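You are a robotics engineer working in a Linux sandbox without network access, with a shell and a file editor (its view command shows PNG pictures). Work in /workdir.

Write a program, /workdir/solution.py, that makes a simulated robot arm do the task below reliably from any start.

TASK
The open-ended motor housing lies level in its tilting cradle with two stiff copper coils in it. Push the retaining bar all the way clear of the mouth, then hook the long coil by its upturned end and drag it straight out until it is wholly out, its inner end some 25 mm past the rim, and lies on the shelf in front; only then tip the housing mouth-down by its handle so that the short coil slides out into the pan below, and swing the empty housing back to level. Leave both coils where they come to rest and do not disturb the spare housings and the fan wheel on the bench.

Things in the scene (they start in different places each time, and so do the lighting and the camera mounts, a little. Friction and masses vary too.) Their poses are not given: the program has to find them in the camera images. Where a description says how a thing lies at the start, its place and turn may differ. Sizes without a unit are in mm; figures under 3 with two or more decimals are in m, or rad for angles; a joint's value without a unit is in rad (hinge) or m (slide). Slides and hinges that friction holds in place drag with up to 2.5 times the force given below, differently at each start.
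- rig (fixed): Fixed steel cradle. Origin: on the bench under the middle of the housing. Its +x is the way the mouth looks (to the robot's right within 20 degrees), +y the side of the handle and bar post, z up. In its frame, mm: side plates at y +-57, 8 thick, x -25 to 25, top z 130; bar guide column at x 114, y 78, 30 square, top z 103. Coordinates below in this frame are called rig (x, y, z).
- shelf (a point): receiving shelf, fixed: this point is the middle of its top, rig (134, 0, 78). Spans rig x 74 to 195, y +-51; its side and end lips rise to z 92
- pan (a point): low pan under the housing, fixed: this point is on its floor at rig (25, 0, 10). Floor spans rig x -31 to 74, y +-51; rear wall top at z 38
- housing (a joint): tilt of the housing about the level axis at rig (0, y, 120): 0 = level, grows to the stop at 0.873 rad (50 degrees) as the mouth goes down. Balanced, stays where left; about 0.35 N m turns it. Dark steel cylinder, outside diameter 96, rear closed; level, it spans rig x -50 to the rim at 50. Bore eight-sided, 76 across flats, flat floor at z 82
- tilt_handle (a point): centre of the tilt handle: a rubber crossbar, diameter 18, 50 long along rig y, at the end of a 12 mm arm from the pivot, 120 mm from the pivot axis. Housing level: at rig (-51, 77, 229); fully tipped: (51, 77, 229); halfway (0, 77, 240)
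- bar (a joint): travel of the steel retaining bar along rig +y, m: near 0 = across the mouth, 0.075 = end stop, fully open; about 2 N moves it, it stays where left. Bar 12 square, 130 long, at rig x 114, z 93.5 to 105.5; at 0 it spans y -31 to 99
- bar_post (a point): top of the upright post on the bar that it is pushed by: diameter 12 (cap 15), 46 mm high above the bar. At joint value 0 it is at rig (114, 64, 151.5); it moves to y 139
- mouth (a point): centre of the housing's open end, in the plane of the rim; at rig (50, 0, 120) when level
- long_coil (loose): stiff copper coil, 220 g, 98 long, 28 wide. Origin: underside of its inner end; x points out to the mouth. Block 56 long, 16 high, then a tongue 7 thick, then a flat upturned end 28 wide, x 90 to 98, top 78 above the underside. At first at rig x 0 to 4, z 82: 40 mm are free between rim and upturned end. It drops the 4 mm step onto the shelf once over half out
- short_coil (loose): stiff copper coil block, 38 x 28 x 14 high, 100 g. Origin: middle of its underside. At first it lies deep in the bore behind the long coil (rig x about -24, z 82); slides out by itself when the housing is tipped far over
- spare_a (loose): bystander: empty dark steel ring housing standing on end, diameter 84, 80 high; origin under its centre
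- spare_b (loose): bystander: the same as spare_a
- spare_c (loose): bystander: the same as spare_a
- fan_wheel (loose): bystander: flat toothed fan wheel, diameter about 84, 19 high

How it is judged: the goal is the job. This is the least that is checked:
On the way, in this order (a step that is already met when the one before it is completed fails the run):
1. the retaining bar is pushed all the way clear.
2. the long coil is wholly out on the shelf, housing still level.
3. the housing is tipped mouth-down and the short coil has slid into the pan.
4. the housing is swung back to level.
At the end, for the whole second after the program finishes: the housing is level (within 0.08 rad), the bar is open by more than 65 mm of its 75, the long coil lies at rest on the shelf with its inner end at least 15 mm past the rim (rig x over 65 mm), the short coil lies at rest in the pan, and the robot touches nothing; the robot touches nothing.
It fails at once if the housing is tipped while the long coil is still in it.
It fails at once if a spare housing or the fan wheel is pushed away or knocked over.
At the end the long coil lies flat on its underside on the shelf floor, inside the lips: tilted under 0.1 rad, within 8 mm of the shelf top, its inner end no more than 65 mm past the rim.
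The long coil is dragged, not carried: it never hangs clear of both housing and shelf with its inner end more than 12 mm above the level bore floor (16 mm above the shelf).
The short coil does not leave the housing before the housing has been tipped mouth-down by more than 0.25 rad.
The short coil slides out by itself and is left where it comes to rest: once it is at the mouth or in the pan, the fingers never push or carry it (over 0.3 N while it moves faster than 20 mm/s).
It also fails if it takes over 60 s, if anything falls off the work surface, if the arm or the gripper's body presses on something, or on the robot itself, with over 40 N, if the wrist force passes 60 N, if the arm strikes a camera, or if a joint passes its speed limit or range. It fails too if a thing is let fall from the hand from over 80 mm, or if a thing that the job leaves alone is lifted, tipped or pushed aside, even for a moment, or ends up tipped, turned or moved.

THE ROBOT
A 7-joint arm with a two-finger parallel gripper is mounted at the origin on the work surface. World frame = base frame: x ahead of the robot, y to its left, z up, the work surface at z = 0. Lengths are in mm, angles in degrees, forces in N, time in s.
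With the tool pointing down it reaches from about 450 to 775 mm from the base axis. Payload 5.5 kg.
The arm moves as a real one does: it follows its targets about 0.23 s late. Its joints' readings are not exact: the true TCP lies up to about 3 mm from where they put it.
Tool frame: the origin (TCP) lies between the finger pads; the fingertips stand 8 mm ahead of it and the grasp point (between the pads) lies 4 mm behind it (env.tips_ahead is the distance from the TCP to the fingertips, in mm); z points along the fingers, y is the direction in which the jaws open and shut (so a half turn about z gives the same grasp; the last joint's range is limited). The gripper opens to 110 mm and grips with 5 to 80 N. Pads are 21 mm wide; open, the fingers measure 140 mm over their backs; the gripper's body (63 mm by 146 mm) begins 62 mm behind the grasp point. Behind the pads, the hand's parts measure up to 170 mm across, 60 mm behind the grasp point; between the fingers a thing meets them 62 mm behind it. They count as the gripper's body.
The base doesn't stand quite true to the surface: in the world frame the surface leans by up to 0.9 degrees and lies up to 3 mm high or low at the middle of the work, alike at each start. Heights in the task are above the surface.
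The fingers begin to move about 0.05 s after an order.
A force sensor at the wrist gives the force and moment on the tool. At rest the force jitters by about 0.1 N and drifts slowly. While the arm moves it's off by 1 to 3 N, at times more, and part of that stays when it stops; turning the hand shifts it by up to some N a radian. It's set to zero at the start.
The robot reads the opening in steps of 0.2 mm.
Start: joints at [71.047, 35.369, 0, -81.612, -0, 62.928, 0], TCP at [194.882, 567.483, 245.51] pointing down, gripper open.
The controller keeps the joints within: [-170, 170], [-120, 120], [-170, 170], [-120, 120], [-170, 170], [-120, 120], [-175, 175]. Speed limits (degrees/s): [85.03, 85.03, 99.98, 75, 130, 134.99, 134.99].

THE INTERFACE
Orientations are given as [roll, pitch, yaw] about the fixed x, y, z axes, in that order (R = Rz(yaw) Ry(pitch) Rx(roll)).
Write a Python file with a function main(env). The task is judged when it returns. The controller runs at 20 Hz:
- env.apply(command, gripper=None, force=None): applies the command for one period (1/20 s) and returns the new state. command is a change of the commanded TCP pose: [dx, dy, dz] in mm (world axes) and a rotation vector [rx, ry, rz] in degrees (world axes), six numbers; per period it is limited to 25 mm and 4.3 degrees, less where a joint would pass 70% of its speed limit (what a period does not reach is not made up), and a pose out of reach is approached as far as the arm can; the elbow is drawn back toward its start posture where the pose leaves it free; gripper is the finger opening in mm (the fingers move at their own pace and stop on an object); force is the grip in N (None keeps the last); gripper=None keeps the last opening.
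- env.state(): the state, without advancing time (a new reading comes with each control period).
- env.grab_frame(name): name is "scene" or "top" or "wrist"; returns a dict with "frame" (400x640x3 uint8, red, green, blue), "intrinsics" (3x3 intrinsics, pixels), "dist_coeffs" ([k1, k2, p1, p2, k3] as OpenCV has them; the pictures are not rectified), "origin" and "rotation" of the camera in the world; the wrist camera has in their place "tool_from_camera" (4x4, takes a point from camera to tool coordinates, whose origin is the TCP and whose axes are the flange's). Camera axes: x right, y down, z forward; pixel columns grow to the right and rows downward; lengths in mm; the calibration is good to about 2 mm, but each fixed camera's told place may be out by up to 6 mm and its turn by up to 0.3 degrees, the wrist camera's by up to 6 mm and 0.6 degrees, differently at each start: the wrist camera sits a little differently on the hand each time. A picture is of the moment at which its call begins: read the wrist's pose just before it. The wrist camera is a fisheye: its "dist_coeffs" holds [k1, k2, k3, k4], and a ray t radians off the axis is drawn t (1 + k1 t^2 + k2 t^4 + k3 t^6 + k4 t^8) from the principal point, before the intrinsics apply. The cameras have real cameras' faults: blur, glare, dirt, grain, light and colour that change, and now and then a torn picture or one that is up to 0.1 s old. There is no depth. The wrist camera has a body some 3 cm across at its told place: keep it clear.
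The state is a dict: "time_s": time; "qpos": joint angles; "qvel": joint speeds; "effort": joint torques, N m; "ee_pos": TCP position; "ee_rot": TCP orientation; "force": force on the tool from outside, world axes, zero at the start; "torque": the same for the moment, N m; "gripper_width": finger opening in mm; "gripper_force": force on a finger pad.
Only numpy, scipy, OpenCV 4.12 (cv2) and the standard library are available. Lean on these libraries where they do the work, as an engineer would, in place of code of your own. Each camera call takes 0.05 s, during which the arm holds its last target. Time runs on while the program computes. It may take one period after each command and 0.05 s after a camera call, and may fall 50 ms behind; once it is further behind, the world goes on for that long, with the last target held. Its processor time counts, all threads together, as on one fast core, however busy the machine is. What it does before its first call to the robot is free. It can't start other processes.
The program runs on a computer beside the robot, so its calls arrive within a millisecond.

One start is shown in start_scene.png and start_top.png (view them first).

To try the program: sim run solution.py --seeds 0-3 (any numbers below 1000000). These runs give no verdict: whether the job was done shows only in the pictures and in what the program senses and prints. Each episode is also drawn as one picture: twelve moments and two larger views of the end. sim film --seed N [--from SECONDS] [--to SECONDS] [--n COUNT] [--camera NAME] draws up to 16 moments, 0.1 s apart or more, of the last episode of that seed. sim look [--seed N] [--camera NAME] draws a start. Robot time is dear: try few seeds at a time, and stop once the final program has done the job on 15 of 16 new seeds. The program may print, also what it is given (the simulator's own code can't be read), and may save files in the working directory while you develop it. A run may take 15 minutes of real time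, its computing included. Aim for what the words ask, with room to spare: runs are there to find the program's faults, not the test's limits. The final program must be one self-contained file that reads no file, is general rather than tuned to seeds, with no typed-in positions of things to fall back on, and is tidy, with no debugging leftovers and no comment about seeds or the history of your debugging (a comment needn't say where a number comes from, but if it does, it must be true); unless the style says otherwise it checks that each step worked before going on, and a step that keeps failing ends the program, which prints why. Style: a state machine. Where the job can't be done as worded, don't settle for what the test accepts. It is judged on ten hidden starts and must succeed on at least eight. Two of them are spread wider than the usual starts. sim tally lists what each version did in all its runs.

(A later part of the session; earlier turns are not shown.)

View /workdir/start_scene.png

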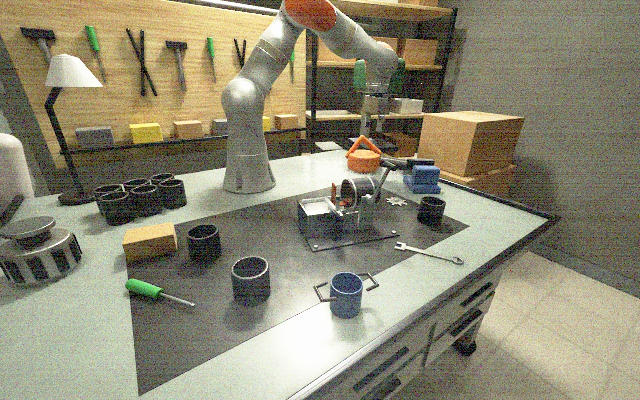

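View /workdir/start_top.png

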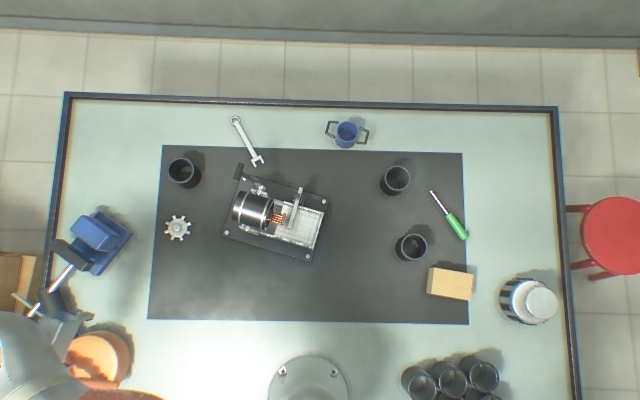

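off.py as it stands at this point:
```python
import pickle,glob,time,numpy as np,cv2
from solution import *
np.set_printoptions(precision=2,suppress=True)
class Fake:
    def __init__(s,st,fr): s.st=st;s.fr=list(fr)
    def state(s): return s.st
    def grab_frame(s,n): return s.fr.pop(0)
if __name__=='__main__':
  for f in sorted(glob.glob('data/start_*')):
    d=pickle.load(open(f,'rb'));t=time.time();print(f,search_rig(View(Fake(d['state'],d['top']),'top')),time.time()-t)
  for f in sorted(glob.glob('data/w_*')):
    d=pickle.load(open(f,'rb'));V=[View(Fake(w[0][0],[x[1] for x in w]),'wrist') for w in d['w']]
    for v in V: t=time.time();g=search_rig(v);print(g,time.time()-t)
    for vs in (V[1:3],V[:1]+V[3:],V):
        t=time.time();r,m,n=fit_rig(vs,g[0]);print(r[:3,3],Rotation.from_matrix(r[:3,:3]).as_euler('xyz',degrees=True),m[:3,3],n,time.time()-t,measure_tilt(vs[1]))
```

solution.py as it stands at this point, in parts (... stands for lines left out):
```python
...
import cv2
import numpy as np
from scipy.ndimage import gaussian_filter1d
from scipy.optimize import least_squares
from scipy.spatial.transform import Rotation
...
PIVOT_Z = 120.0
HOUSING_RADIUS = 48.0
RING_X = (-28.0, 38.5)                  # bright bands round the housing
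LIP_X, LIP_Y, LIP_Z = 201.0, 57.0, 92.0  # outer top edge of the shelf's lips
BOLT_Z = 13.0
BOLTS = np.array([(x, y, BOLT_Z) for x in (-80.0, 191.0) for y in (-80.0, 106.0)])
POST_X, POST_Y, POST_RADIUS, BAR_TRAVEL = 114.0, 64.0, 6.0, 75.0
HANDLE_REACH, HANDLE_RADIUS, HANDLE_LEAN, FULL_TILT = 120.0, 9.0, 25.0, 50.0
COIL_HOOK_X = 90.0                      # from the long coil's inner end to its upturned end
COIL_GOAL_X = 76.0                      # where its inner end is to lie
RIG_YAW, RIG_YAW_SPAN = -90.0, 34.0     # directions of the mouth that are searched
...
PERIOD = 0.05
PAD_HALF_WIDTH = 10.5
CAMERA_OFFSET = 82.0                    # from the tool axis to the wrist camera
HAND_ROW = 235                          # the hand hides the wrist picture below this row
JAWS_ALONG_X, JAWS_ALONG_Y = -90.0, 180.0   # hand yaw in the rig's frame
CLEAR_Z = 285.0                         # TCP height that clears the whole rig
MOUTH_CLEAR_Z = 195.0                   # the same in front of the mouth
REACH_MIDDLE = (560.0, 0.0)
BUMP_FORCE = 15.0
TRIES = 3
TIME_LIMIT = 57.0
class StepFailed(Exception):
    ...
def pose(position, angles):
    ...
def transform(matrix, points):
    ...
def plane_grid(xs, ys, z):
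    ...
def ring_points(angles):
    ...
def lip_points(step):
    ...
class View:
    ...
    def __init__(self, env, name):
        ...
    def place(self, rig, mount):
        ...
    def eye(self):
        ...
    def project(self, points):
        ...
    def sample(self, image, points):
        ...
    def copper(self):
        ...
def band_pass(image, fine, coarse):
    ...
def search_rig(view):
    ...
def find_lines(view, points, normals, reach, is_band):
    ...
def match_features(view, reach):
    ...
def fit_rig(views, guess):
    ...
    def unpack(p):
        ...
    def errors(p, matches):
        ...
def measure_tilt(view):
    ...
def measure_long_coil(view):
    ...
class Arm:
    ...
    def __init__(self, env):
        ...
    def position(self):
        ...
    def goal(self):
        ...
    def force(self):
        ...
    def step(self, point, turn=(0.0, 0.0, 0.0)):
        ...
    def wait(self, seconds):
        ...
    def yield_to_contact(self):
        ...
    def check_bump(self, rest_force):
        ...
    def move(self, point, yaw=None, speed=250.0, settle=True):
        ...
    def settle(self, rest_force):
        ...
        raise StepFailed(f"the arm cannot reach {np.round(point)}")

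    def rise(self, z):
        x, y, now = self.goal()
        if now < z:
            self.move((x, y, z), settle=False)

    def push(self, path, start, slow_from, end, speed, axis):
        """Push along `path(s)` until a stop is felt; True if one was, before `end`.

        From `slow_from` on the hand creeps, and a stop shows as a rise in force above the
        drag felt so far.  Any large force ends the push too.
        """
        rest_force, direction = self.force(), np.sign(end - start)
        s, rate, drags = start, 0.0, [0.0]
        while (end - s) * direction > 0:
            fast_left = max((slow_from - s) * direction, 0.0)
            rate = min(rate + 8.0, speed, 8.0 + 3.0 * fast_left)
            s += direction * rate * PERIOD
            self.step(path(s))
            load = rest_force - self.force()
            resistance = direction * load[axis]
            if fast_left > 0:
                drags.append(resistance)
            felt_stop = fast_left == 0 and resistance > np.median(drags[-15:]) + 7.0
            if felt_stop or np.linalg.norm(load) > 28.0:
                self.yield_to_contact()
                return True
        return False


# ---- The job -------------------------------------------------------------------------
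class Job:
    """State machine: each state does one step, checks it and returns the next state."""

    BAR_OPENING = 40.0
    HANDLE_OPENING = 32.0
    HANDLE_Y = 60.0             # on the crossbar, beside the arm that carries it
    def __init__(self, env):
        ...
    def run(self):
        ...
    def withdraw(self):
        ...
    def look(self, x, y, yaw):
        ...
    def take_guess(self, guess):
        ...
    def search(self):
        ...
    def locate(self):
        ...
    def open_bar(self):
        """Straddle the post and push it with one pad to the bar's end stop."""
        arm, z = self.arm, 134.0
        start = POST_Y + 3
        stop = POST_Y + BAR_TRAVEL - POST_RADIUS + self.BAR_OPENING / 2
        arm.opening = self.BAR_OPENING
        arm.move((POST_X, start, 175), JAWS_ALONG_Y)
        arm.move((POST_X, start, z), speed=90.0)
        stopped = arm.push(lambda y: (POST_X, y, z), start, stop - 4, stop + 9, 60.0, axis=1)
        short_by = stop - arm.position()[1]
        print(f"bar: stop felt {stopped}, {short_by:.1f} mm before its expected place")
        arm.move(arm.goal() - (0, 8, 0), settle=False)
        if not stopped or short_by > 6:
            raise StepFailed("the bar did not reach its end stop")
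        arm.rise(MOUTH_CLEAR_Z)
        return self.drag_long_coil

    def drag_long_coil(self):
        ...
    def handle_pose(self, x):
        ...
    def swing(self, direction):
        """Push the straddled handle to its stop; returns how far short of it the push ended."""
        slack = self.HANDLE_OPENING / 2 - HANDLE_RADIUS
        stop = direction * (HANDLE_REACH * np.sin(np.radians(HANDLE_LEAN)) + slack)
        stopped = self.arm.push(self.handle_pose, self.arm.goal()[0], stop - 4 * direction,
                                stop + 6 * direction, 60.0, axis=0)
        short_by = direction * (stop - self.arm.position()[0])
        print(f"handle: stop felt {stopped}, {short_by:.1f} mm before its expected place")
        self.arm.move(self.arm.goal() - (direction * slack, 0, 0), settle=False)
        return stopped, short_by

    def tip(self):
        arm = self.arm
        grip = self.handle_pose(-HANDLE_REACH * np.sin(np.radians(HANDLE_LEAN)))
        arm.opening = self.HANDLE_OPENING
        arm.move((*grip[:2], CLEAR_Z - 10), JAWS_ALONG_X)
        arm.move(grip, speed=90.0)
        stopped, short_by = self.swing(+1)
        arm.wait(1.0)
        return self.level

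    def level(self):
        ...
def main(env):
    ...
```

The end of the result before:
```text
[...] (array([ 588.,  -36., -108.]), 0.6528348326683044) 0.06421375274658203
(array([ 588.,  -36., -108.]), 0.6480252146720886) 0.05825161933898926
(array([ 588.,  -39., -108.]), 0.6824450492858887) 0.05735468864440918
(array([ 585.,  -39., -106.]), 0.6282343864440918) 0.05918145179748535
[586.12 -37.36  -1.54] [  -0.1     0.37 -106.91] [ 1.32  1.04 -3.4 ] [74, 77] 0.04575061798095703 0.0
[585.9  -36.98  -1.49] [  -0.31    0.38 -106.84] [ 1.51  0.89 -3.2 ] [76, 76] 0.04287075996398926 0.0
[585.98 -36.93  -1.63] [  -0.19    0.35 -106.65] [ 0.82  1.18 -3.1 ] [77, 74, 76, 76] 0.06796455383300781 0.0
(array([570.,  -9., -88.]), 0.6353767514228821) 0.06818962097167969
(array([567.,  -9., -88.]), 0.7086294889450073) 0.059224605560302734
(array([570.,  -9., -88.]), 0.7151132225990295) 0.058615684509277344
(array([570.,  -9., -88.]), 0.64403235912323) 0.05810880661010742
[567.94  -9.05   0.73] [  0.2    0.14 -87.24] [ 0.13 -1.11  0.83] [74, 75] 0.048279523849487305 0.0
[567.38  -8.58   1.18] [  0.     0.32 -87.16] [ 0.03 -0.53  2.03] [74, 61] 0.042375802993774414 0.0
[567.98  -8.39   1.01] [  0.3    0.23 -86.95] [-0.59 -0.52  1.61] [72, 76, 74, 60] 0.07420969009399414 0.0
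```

```bash
cd /workdir; cat > rec.txt <<'E'

import pickle
class Rec:
    def __init__(s,env): s.env=env;s.log=[];s.frames=[]
    def state(s): return s.env.state()
    def apply(s,c,**k):
        st=s.env.apply(c,**k);s.log.append(st);return st
    def grab_frame(s,n):
        st=s.env.state();f=s.env.grab_frame(n);s.frames.append((n,st,f));return f
def main(env):
    r=Rec(env);j=Job(r)
    try: j.run()
    finally:
        print('t',env.state()['time_s'])
        key=int(r.frames[0][2]['origin'][0]*1000);print('key',key)
        pickle.dump(dict(log=r.log,frames=r.frames,rig=j.rig,mount=j.mount),open('data/r_%d.pkl'%key,'wb'))
E
cat solution.py rec.txt > dev.py; sim run dev.py --seeds 3
```

```text
seed 3: stopped at 16.97 s: the force at the wrist passed 60 N (16.97 s, 0.15 s of it while the program computed)
  peaks (forces smoothed over 0.04 s; joint_speed as a share of its limit): {'wrist_N': 60.53, 'joint_speed': 0.62}
  printed:
    top camera: rig at [564. -15. -86.], score 0.74
    wrist camera: rig at [564.  -9. -86.], score 0.67
    rig at [568.8  -8.6   0.8], features that agree: [74, 74]
    bar: stop felt True, 0.8 mm before its expected place
    open_bar: the hand met something at [114. 150. 134.]
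    bar: stop felt True, 54.3 mm before its expected place
seed 3 drawn, picture: /workdir/pics/film_15_3.png
1 run
```

```bash
cd /workdir; ls data/r_*
```

View /workdir/pics/film_15_3.png

```text
ls: cannot access 'data/r_*': No such file or directory
```

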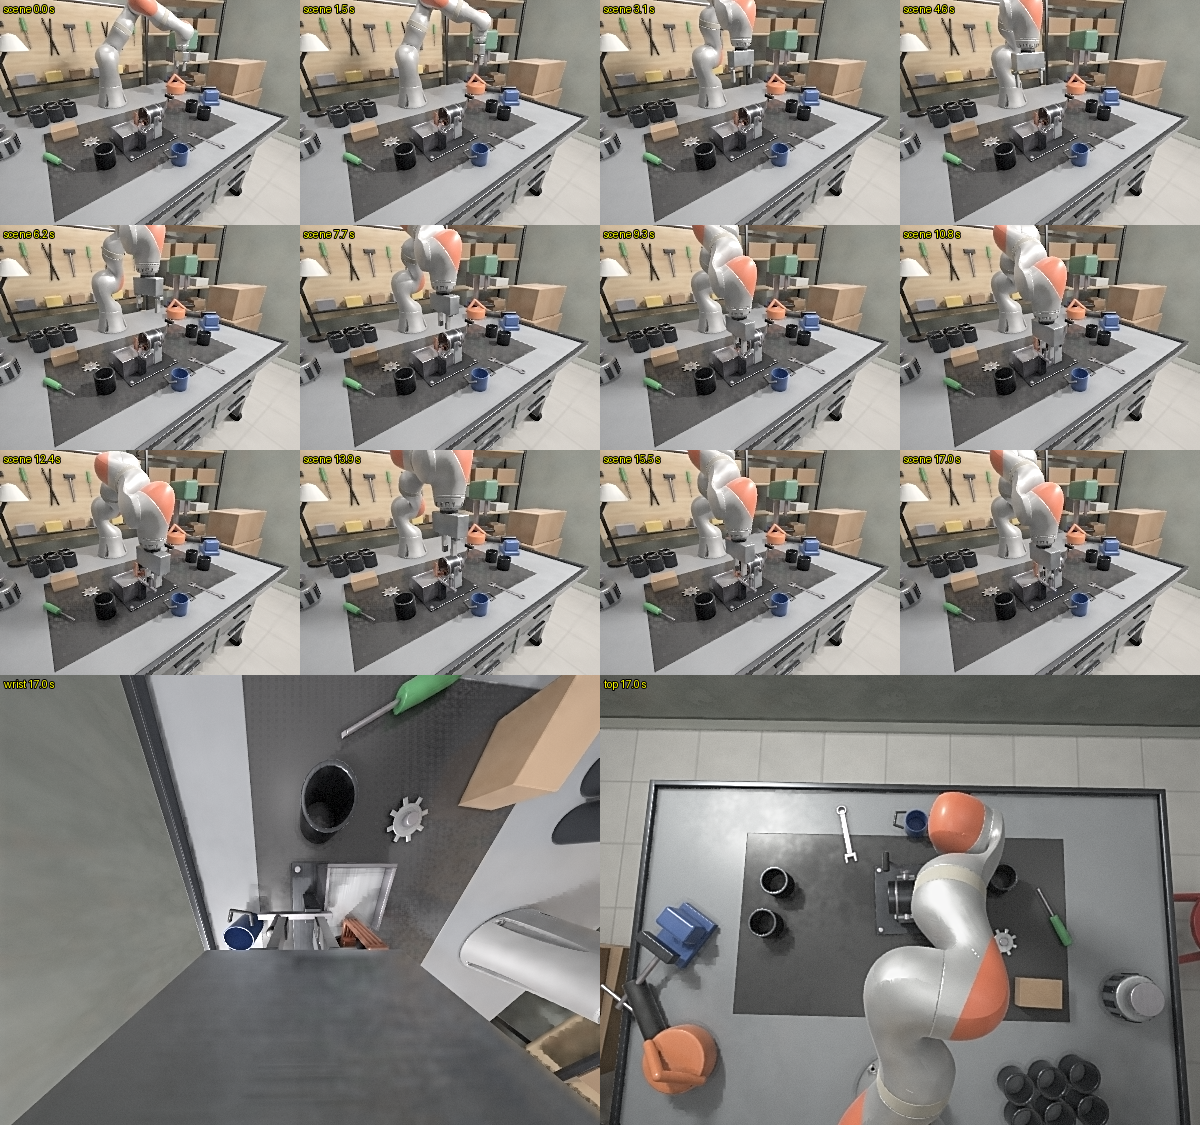

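```bash
cd /workdir; python3 - <<'E'
s=open('solution.py').read()
a=s.index("    def push(self, path");b=s.index("# ---- The job")
s=s[:a]+'''    def push(self, path, start, stop, axis, back_off):
        """Push along `path(s)` to a stop expected at `stop`, then draw back from it.

        The last part is covered at a creep, and the stop shows as a rise in force above the
        drag felt so far.  Returns the place of the stop, or None if none was felt.
        """
        rest_force, direction = self.force(), np.sign(stop - start)
        s, rate, drags, reached = start, 0.0, [0.0], None
        while reached is None and (s - stop) * direction < 9.0:
            fast_left = max((stop - s) * direction - 3.0, 0.0)
            rate = min(rate + 8.0, 45.0, 5.0 + 2.5 * fast_left)
            s += direction * rate * PERIOD
            self.step(path(s))
            load = rest_force - self.force()
            resistance = direction * load[axis]
            if fast_left > 0:
                drags.append(resistance)
            if np.linalg.norm(load) > 24.0 or (
                    fast_left == 0 and resistance > np.median(drags[-15:]) + 7.0):
                reached = self.position()[axis]
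        self.step(path(self.position()[axis] - direction * back_off))
        self.wait(0.3)
        return reached


'''+s[b:]
a=s.index("        stopped = arm.push(lambda y");b=s.index("        arm.rise(MOUTH_CLEAR_Z)")
s=s[:a]+'''        reached = arm.push(lambda y: (POST_X, y, z), start, stop, axis=1, back_off=6.0)
        print("bar", reached, stop)
'''+s[b:]
a=s.index("        stopped = self.arm.push(self.handle_pose");b=s.index("    def tip(self)")
s=s[:a]+'''        reached = self.arm.push(self.handle_pose, self.arm.goal()[0], stop, axis=0, back_off=5.0)
        print("handle", reached, stop)
        return reached, stop

'''+s[b:]
s=s.replace("TRIES = 3","TRIES = 1")
open('solution.py','w').write(s)
E
cat solution.py rec.txt > dev.py; sim run dev.py --seeds 3
```

```text
seed 3: ran (43.2 s, 0.15 s of it while the program computed)
  peaks (forces smoothed over 0.04 s; joint_speed as a share of its limit): {'wrist_N': 16.01, 'joint_speed': 0.67}
  printed:
    top camera: rig at [564. -15. -86.], score 0.74
    wrist camera: rig at [564.  -9. -86.], score 0.67
    rig at [568.8  -8.6   0.8], features that agree: [74, 74]
    bar 152.0439776460379 153.0
    long coil: inner end at rig x 75.5
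    handle 56.98065290707314 57.714191408883934
    handle -59.50203343250719 -57.714191408883934
    0.0 75.5
    Done.
    t 41.9
    key 375649
seed 3 drawn, picture: /workdir/pics/film_16_3.png
1 run
```

View /workdir/pics/film_16_3.png

```bash
cd /workdir; cat > show.py <<'E'
from off import *
import sys
def load(k):
    d=pickle.load(open(f'data/r_{k}.pkl','rb'));F=d['frames']
    d['V']=[View(Fake(F[i][1],[f[2] for f in F[i:i+3]]),F[i][0]) for i in range(0,len(F),3)]
    for v in d['V']: v.place(d['rig'],d['mount'] if v.on_wrist else np.eye(4))
    return d
def crop(v,z=4): return cv2.resize(v.rgb[90:270,240:400,::-1].astype(np.uint8),None,fx=z,fy=z,interpolation=cv2.INTER_CUBIC)
if __name__=='__main__':
    d=load(sys.argv[1])
    for s in d['log'][::2]:
        p=transform(np.linalg.inv(d['rig']),s['ee_pos'])
        if p[2]<240: print('%.2f'%s['time_s'],p,s['force']@d['rig'][:3,:3],round(s['gripper_width'],1))
    I=[crop(v) for v in d['V'][-6:]]
    cv2.imwrite('/tmp/a.png',np.vstack([np.hstack(I[:3]),np.hstack(I[3:])]))
E
python3 show.py 375649
```

View /tmp/a.png

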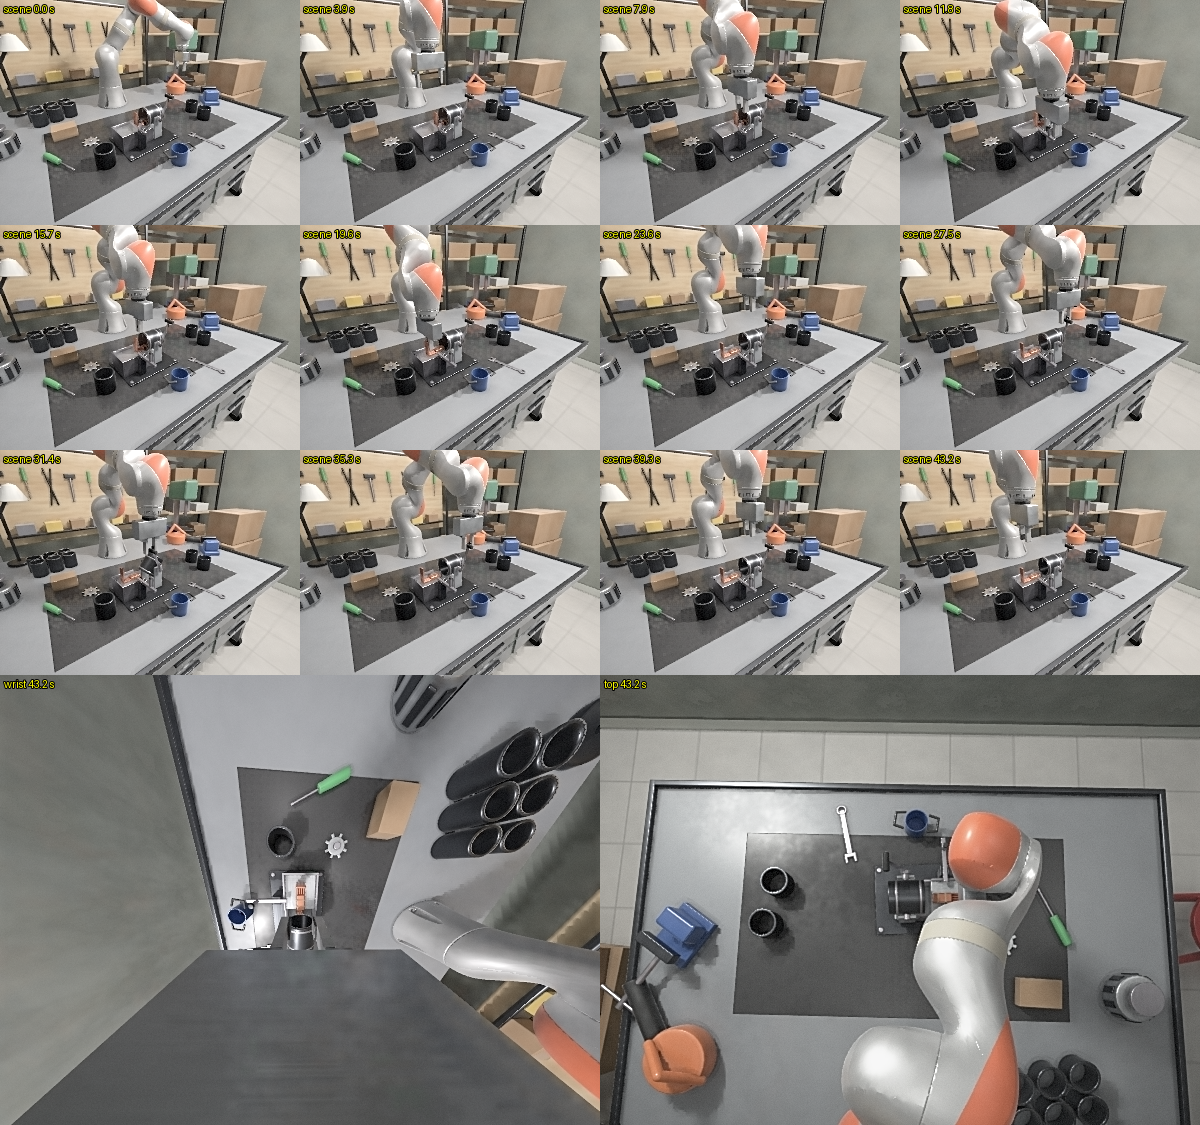

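```text
7.65 [ 58.12  30.42 232.6 ] [ 0.77 -1.09  0.19] 40.1
7.75 [ 72.14  39.83 218.13] [ 0.6  -0.69 -0.34] 40.1
7.85 [ 85.31  48.57 204.71] [ 2.38 -0.67 -0.16] 40.1
7.95 [ 96.46  55.81 193.16] [ 0.81 -0.26 -0.11] 40.1
8.05 [104.73  61.1  184.65] [ 1.66  0.37 -0.78] 40.1
8.15 [109.62  64.17 179.52] [ 1.19 -0.1  -0.57] 40.1
8.25 [112.08  65.72 177.04] [ 0.53 -0.45 -0.58] 40.1
8.35 [113.16  66.41 175.85] [ 0.67 -0.12 -0.19] 40.1
8.45 [113.63  66.77 175.39] [ 0.6  -0.33 -0.24] 40.1
8.55 [113.84  66.9  175.14] [ 0.6  -0.34 -0.24] 40.1
8.65 [113.95  66.98 174.41] [ 0.27 -0.27  0.35] 40.1
8.75 [113.99  67.07 172.  ] [ 0.25 -0.48  0.2 ] 40.1
8.85 [114.03  67.09 167.44] [ 0.4  -0.57  0.28] 40.1
8.95 [114.08  67.08 161.  ] [ 0.57 -0.05  0.19] 40.1
9.05 [114.07  67.07 153.6 ] [-0.14 -0.03 -0.51] 40.1
9.15 [114.06  67.05 146.43] [ 0.67  0.21 -0.44] 40.1
9.25 [114.04  67.   140.71] [ 0.38 -0.57 -0.33] 40.1
9.35 [114.    66.96 137.17] [ 0.44 -0.64 -0.52] 40.1
9.45 [113.99  67.01 135.41] [ 0.72 -0.57 -0.14] 40.1
9.55 [114.02  67.02 134.64] [ 0.62 -0.44 -0.07] 40.1
9.65 [114.01  67.03 134.28] [ 0.57 -0.41 -0.22] 40.1
9.75 [114.05  67.15 134.11] [ 0.47 -0.39  0.08] 40.1
9.85 [113.97  68.02 134.04] [ 0.67 -0.57  0.01] 40.1
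9.95 [113.99  70.05 134.04] [ 0.63 -0.67  0.07] 40.1
10.05 [114.02  73.19 134.03] [ 0.08 -0.48 -0.42] 40.1
10.15 [114.01  77.09 134.01] [ 0.45 -0.63 -0.35] 40.1
10.25 [114.04  81.29 134.02] [ 0.89 -0.32 -0.29] 40.1
10.35 [114.    85.35 133.94] [-0.2  -5.88  1.88] 40.1
10.45 [113.93  89.79 133.93] [-0.67 -6.1   1.65] 40.1
10.55 [113.88  94.26 133.94] [-1.43 -5.6   2.19] 40.1
10.65 [113.87  98.77 133.94] [-1.62 -6.1   1.26] 40.1
10.75 [113.84 103.28 133.94] [-2.42 -5.24  1.46] 40.1
10.85 [113.79 107.79 133.95] [-2.92 -5.15  1.65] 40.1
10.95 [113.74 112.29 133.92] [-3.21 -5.41  1.8 ] 40.1
11.05 [113.69 116.79 133.94] [-3.5  -5.64  2.12] 40.1
11.15 [113.67 121.29 133.91] [-3.68 -5.4   1.69] 40.1
11.25 [113.62 125.82 133.94] [-4.7  -5.85  1.81] 40.1
11.35 [113.68 130.29 133.91] [-4.   -5.44  1.4 ] 40.1
11.45 [113.67 134.52 133.89] [-3.92 -5.9   1.13] 40.1
11.55 [113.69 138.14 133.86] [-3.82 -5.44  1.19] 40.1
11.65 [113.67 141.18 133.9 ] [-3.43 -5.05  0.86] 40.1
11.75 [113.63 143.55 133.85] [-3.74 -5.2   0.5 ] 40.1
11.85 [113.63 145.41 133.83] [-3.79 -5.23  0.45] 40.1
11.95 [113.61 146.91 133.87] [-4.03 -4.99  0.41] 40.1
12.05 [113.64 148.   133.86] [-3.66 -5.36  0.38] 40.1
12.15 [113.63 148.87 133.84] [-3.71 -5.32  0.57] 40.1
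12.25 [113.66 149.55 133.87] [-3.73 -5.33  0.62] 40.1
12.35 [113.67 150.14 133.85] [-3.83 -5.23  0.43] 40.1
12.45 [113.64 150.64 133.81] [-3.7  -5.25  0.37] 40.1
12.55 [113.63 151.19 133.87] [-3.77 -5.42  0.46] 40.1
12.65 [113.64 151.7  133.87] [-3.83 -5.32  0.37] 40.1
12.75 [113.59 151.96 133.8 ] [ -4.04 -10.98   2.26] 40.1
12.85 [113.64 152.12 133.75] [ -4.47 -16.24   4.56] 40.1
12.95 [113.79 151.26 133.86] [ 0.47  0.66 -0.08] 40.1
13.05 [114.   148.92 133.99] [ 0.52 -0.48 -0.21] 40.1
13.15 [114.07 147.45 134.06] [ 0.53 -0.3  -0.28] 40.1
13.25 [114.03 146.65 134.14] [ 0.6  -0.47 -0.83] 40.1
13.35 [114.05 146.19 137.26] [ 0.89 -0.54 -1.34] 40.1
13.45 [114.05 146.1  147.75] [ 0.62 -0.08 -1.56] 40.1
13.55 [114.05 146.31 163.89] [ 1.11 -1.31 -1.25] 40.1
13.65 [114.04 146.41 178.71] [0.68 0.53 1.1 ] 30.9
13.75 [113.66 144.93 187.36] [ 1.36 -0.06  1.48] 6.5
13.85 [112.14 140.05 191.59] [1.6  0.69 0.05] 2.5
13.95 [109.35 130.4  193.48] [0.74 0.43 0.15] 2.0
14.05 [105.19 116.47 194.45] [-0.2  -1.23  0.76] 2.0
14.15 [100.16  99.31 194.94] [ 0.96 -1.04  0.37] 2.0
14.25 [ 94.33  79.87 195.22] [ 0.45 -0.58 -0.65] 2.0
14.35 [ 88.3   59.56 195.32] [ 0.26  0.04 -0.48] 2.0
14.45 [ 82.76  40.55 195.33] [-0.43 -1.17 -0.37] 2.0
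14.55 [ 78.16  24.91 195.31] [ 0.1  -1.6  -0.12] 2.0
14.65 [ 75.12  14.19 195.23] [ 0.8  -1.37 -0.03] 2.0
14.75 [ 73.4    8.38 195.13] [-0.43 -1.08 -0.08] 2.0
14.85 [ 72.66   5.66 195.12] [ 0.85 -0.95  0.04] 2.0
14.95 [ 72.32   4.37 195.06] [ 0.39 -0.47 -0.25] 2.0
15.05 [ 72.1    3.83 195.04] [ 0.79 -0.58 -0.34] 2.0
15.15 [ 72.02   3.59 195.  ] [ 0.5  -0.27 -0.07] 2.0
15.25 [ 72.04   3.5  195.03] [ 0.5  -0.38 -0.18] 2.0
15.35 [ 71.99   3.47 195.04] [ 0.58 -0.31 -0.29] 2.0
15.45 [ 72.02   3.42 195.04] [ 0.57 -0.37 -0.06] 2.0
15.55 [ 71.9    3.16 195.01] [ 0.56 -0.08 -0.38] 2.0
15.65 [ 71.79   2.68 195.01] [ 0.44  0.09 -0.06] 2.0
15.75 [ 71.66   2.11 195.03] [ 0.61 -0.06 -0.14] 2.0
15.85 [ 71.44   1.48 195.01] [ 0.58 -0.2  -0.27] 2.0
15.95 [ 71.23   0.82 195.  ] [ 0.56 -0.13 -0.09] 2.0
16.05 [ 71.12   0.38 194.98] [ 0.63 -0.3  -0.28] 2.0
16.15 [ 71.08   0.14 194.87] [ 0.56 -0.18 -0.01] 2.0
16.25 [ 71.04   0.05 194.02] [ 0.62 -0.17  0.57] 2.0
16.35 [ 71.03   0.01 191.85] [ 0.66 -0.26  0.09] 2.0
16.45 [ 70.97   0.05 188.16] [ 0.33 -0.43  0.25] 2.0
16.55 [ 71.06   0.04 182.87] [ 0.64 -0.14  0.02] 2.0
16.65 [ 71.05   0.07 176.22] [ 0.63 -0.73  0.54] 2.0
16.75 [ 71.02   0.06 168.51] [ 0.93  0.05 -0.2 ] 2.0
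16.85 [ 71.03   0.05 160.16] [ 0.18 -0.04 -0.56] 2.0
16.95 [ 71.06   0.07 151.66] [-0.14 -0.55  0.24] 2.0
17.05 [ 71.06   0.06 143.41] [ 0.06 -0.12  0.32] 2.0
17.15 [ 71.05   0.01 135.84] [-0.12 -0.03 -0.8 ] 2.0
17.25 [ 71.05   0.   129.41] [ 1.04 -0.16 -1.16] 2.0
17.35 [ 71.01  -0.05 124.43] [ 0.72 -0.2  -0.51] 2.0
17.45 [ 71.05  -0.07 121.17] [ 0.52 -0.33 -0.85] 2.0
17.55 [ 71.01  -0.06 119.41] [ 0.55 -0.49 -0.45] 2.0
17.65 [ 71.    -0.07 118.62] [ 0.56 -0.13 -0.3 ] 2.0
17.75 [ 71.    -0.05 118.28] [ 0.56 -0.16 -0.09] 2.0
17.85 [ 71.04  -0.04 118.12] [ 0.23 -0.27 -0.03] 2.0
17.95 [ 71.26  -0.04 118.03] [ 0.25 -0.33 -0.15] 2.0
18.05 [ 71.86  -0.08 117.98] [ 0.38 -0.39 -0.13] 2.0
18.15 [ 72.97  -0.03 118.02] [ 0.77 -0.07  0.03] 2.0
18.25 [ 74.52  -0.04 117.99] [ 0.26  0.15 -0.16] 2.0
18.35 [ 76.58  -0.01 118.  ] [ 0.02 -0.06  0.  ] 2.0
18.45 [ 79.15  -0.03 117.97] [ 0.06 -0.24 -0.09] 2.0
18.55 [ 82.17  -0.05 118.01] [-0.43  0.24 -0.58] 2.0
18.65 [ 85.64  -0.05 117.97] [-0.52 -0.31 -0.42] 2.0
18.75 [ 89.43  -0.03 117.96] [-0.36 -0.58 -0.93] 2.0
18.85 [ 93.55  -0.03 117.96] [ 0.14 -0.63 -0.46] 2.0
18.95 [ 97.98  -0.   117.97] [-0.24 -0.01  0.24] 2.0
19.05 [102.57  -0.   118.  ] [-0.33 -0.28  0.05] 2.0
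19.15 [107.35   0.   117.99] [-0.31  0.02 -0.21] 2.0
19.25 [112.22  -0.02 117.97] [ 0.21 -0.26  0.84] 2.0
19.35 [117.04   0.   117.99] [ 0.18 -0.61  0.71] 2.0
19.45 [121.85   0.02 118.  ] [-0.28 -0.6   0.65] 2.0
19.55 [126.5    0.03 118.02] [-0.34  0.56  0.5 ] 2.0
19.65 [131.02   0.01 118.  ] [-0.37  0.03  1.07] 2.0
19.75 [135.29  -0.04 117.97] [ 0.7  -0.22  0.2 ] 2.0
19.85 [139.25  -0.03 117.96] [-0.04  0.17 -0.32] 2.0
19.95 [142.87  -0.02 117.98] [-0.05 -0.89  0.16] 2.0
20.05 [146.07  -0.02 117.98] [-0.39 -0.54  0.38] 2.0
20.15 [148.85  -0.05 117.97] [ 0.15 -0.72  0.18] 2.0
20.25 [151.11   0.02 118.01] [ 0.12 -0.37  0.43] 2.0
20.35 [152.88  -0.02 117.99] [-0.35 -0.67  0.3 ] 2.0
20.45 [154.17  -0.05 118.01] [-0.03 -0.53  0.51] 2.0
20.55 [154.85  -0.01 118.  ] [-0.16 -0.28  0.6 ] 2.0
20.65 [155.19  -0.07 117.96] [-0.24 -0.34  0.55] 2.0
20.75 [155.    -0.01 117.97] [ 0.97 -0.48 -0.21] 2.0
20.85 [153.37  -0.04 118.  ] [ 0.94 -0.25 -0.12] 2.0
20.95 [150.78  -0.09 118.03] [ 0.25  0.15 -0.09] 2.0
21.05 [149.07  -0.11 119.38] [ 0.15 -0.5  -1.42] 2.0
21.15 [148.19  -0.13 124.45] [ 0.17 -0.37 -1.23] 2.0
21.25 [147.84  -0.04 134.64] [-0.19 -0.36 -1.62] 2.0
21.35 [147.68   0.11 149.96] [-0.27 -0.47 -1.99] 2.0
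21.45 [147.69   0.37 169.52] [-0.68 -0.82 -0.58] 2.0
21.55 [147.73   0.61 191.77] [-0.51 -1.74 -0.46] 2.0
21.65 [147.81   0.71 214.78] [ 0.35 -0.3   0.21] 2.0
21.75 [147.81   0.76 236.63] [ 0.17 -0.79  0.68] 2.0
26.50 [-50.74  59.97 234.11] [-0.06 -0.28 -0.58] 32.0
26.60 [-50.72  59.95 229.87] [ 0.62  0.29 -0.2 ] 32.0
26.70 [-50.74  59.91 227.59] [ 0.16  0.07 -0.22] 32.0
26.80 [-50.71  59.94 226.57] [ 0.37  0.28 -0.28] 32.0
26.90 [-50.7   59.95 226.1 ] [ 0.4  -0.   -0.28] 32.0
27.00 [-50.59  59.95 225.98] [ 0.37  0.22 -0.2 ] 32.0
27.10 [-49.77  59.92 226.23] [ 0.04  0.27 -0.53] 32.0
27.20 [-47.67  59.95 227.07] [ 0.2  -0.32 -0.67] 32.0
27.30 [-44.52  59.95 228.32] [-5.01  0.28 -1.  ] 32.0
27.40 [-41.29  60.01 229.88] [-8.89 -0.94  6.39] 32.0
27.50 [-37.34  60.15 231.61] [-9.74 -1.32  9.13] 32.0
27.60 [-32.9   60.21 232.88] [-8.61  0.41  8.43] 32.0
27.70 [-28.36  60.23 233.99] [-7.    0.44  8.43] 32.0
27.80 [-23.8   60.25 234.94] [-7.05  0.72  7.56] 32.0
27.90 [-19.3   60.24 235.69] [-7.21  1.12  6.3 ] 32.0
28.00 [-14.74  60.22 236.3 ] [-6.08  0.94  5.88] 32.0
28.10 [-10.15  60.21 236.72] [-5.55  0.95  5.46] 32.0
28.20 [ -5.68  60.21 236.99] [-4.82  0.88  4.89] 32.0
28.30 [ -1.13  60.17 237.08] [-4.71  0.26  4.61] 32.0
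28.40 [  3.42  60.14 236.95] [-4.55  1.02  4.83] 32.0
28.50 [  7.91  60.13 236.73] [-4.64  0.34  3.77] 32.0
28.60 [ 12.42  60.15 236.34] [-4.18  0.69  3.92] 32.0
28.70 [ 16.95  60.13 235.75] [-4.57  0.47  3.82] 32.0
28.80 [ 21.49  60.12 234.98] [-4.02  0.32  4.45] 32.0
28.90 [ 25.93  60.12 234.07] [-4.17  0.63  3.7 ] 32.0
29.00 [ 30.48  60.13 232.98] [-3.45  0.68  3.7 ] 32.0
29.10 [ 35.01  60.12 231.66] [-3.44  0.71  3.57] 32.0
29.20 [ 39.25  60.12 230.29] [-3.16  0.14  2.94] 32.0
29.30 [ 42.93  60.09 228.95] [-3.06  0.23  3.87] 32.0
29.40 [ 45.93  60.1  227.8 ] [-3.29  0.41  3.72] 32.0
29.50 [ 48.35  60.09 226.77] [-3.13  0.24  2.94] 32.0
29.60 [ 50.23  60.09 225.98] [-3.15  0.37  2.97] 32.0
29.70 [ 51.69  60.07 225.31] [-3.07  0.49  3.  ] 32.0
29.80 [ 52.79  60.08 224.76] [-3.17  0.24  2.99] 32.0
29.90 [ 53.63  60.05 224.35] [-2.8   0.53  3.11] 32.0
30.00 [ 54.35  60.05 224.05] [-2.98  0.32  3.15] 32.0
30.10 [ 54.89  60.04 223.86] [-3.61  0.71  1.92] 32.0
30.20 [ 55.36  60.04 223.73] [-4.09  1.11 -0.02] 32.0
30.30 [ 55.81  60.02 223.64] [-4.95  1.68 -2.28] 32.0
30.40 [ 56.25  60.01 223.52] [-5.46  1.72 -3.62] 32.0
30.50 [ 56.69  59.97 223.48] [-6.06  1.66 -5.32] 32.0
30.60 [ 56.98  59.95 223.42] [-10.37   1.67  -5.03] 32.0
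30.70 [ 56.77  59.95 223.5 ] [-5.63  1.91 -5.8 ] 32.0
30.80 [ 55.35  59.96 224.27] [0.08 0.04 0.12] 32.0
30.90 [ 53.7   59.95 224.72] [ 0.19  0.15 -0.01] 32.0
31.00 [ 52.75  59.97 224.94] [ 0.14  0.22 -0.02] 32.0
31.10 [ 52.35  59.95 225.08] [ 0.35  0.1  -0.11] 32.0
31.20 [ 52.15  59.94 225.08] [0.19 0.13 0.05] 32.0
31.30 [ 52.05  59.96 225.13] [ 0.32  0.17 -0.01] 32.0
31.40 [ 52.04  59.96 225.12] [ 0.29  0.1  -0.03] 32.0
31.50 [ 52.01  59.96 225.14] [ 0.28  0.14 -0.05] 32.0
31.60 [ 52.01  59.94 225.15] [ 0.33  0.1  -0.04] 32.0
31.70 [ 51.98  59.96 225.13] [ 0.32  0.12 -0.17] 32.0
31.80 [ 52.    59.96 225.15] [ 0.34  0.17 -0.12] 32.0
31.90 [ 51.98  59.94 225.14] [ 0.31  0.11 -0.12] 32.0
32.00 [ 52.    59.94 225.12] [ 0.39  0.15 -0.09] 32.0
32.10 [ 51.84  59.94 225.21] [ 0.65 -0.03 -0.2 ] 32.0
32.20 [ 51.01  59.94 225.61] [ 0.56 -0.18 -0.41] 32.0
32.30 [ 49.    59.94 226.49] [ 0.52  0.21 -0.09] 32.0
32.40 [ 45.89  59.93 227.81] [ 0.83 -0.21 -0.29] 32.0
32.50 [ 41.95  59.98 229.3 ] [ 4.72 -0.11 -0.4 ] 32.0
32.60 [ 38.34  59.98 230.96] [ 9.83 -2.6   8.57] 32.0
32.70 [ 34.03  60.05 232.42] [ 7.89 -0.7   7.74] 32.0
32.80 [ 29.57  60.11 233.6 ] [ 6.98 -0.97  7.01] 32.0
32.90 [ 25.03  60.12 234.6 ] [ 7.   -0.28  5.98] 32.0
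33.00 [ 20.48  60.14 235.45] [ 6.47 -0.49  5.49] 32.0
33.10 [ 15.95  60.09 236.06] [ 5.88 -0.46  5.25] 32.0
33.20 [ 11.43  60.09 236.54] [ 5.29 -0.84  4.73] 32.0
33.30 [  6.9   60.09 236.88] [ 5.21 -0.12  4.82] 32.0
33.40 [  2.38  60.11 237.04] [5.34 0.26 4.22] 32.0
33.50 [ -2.16  60.07 236.97] [ 4.85 -0.55  4.66] 32.0
33.60 [ -6.68  60.05 236.8 ] [4.6  0.03 3.7 ] 32.0
33.70 [-11.22  60.05 236.41] [ 3.83 -0.    3.32] 32.0
33.80 [-15.7   60.07 235.92] [ 3.95 -0.15  3.28] 32.0
33.90 [-20.24  60.07 235.22] [ 3.63 -0.27  3.09] 32.0
34.00 [-24.75  60.06 234.32] [4.02 0.26 3.47] 32.0
34.10 [-29.26  60.07 233.27] [3.84 0.26 2.91] 32.0
34.20 [-33.75  60.07 232.03] [3.93 0.26 3.03] 32.0
34.30 [-38.1   60.03 230.63] [3.66 0.39 2.79] 32.0
34.40 [-41.97  60.04 229.29] [ 3.41 -0.39  2.31] 32.0
34.50 [-45.13  60.06 228.08] [ 2.86 -0.09  2.58] 32.0
34.60 [-47.71  60.03 227.01] [ 3.01 -0.08  2.77] 32.0
34.70 [-49.71  60.01 226.13] [ 3.29 -0.26  2.45] 32.0
34.80 [-51.27  59.99 225.43] [ 3.07 -0.76  3.23] 32.0
34.90 [-52.53  59.99 224.9 ] [ 2.74 -0.6   4.35] 32.0
35.00 [-53.44  60.   224.47] [ 2.52 -0.96  4.53] 32.0
35.10 [-54.18  60.02 224.16] [ 2.63 -1.41  4.7 ] 32.0
35.20 [-54.79  59.98 223.96] [ 2.74 -1.31  4.21] 32.0
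35.30 [-55.3   60.   223.87] [ 2.85 -1.33  3.84] 32.0
35.40 [-55.79  59.96 223.77] [ 3.11 -1.25  3.  ] 32.0
35.50 [-56.32  59.92 223.72] [ 3.65 -1.39  2.1 ] 32.0
35.60 [-56.75  59.93 223.68] [ 4.02 -1.27  1.17] 32.0
35.70 [-57.23  59.88 223.62] [ 4.42 -0.93  0.34] 32.0
35.80 [-57.72  59.84 223.56] [ 4.83 -0.89 -0.6 ] 32.0
35.90 [-58.23  59.84 223.57] [ 4.85 -0.98 -1.33] 32.0
36.00 [-58.69  59.8  223.52] [ 4.93 -1.13 -1.26] 32.0
36.10 [-59.06  59.8  223.52] [ 7.03 -1.34 -1.6 ] 32.0
36.20 [-59.36  59.79 223.51] [ 9.81 -1.58 -1.36] 32.0
36.30 [-59.6   59.78 223.54] [13.52 -1.73 -1.15] 32.0
36.40 [-58.59  59.77 223.59] [ 2.36 -1.66 -1.04] 32.0
36.50 [-56.95  59.94 223.78] [ 0.75 -0.14  0.18] 32.0
36.60 [-55.66  59.98 223.85] [ 0.42 -0.11 -0.09] 32.0
36.70 [-54.97  59.93 224.02] [ 0.09 -0.09 -0.62] 32.0
36.80 [-54.73  59.86 227.2 ] [ 0.13 -0.2  -1.95] 32.0
36.90 [-54.56  59.91 237.65] [ 0.53 -0.19 -1.17] 32.0
```

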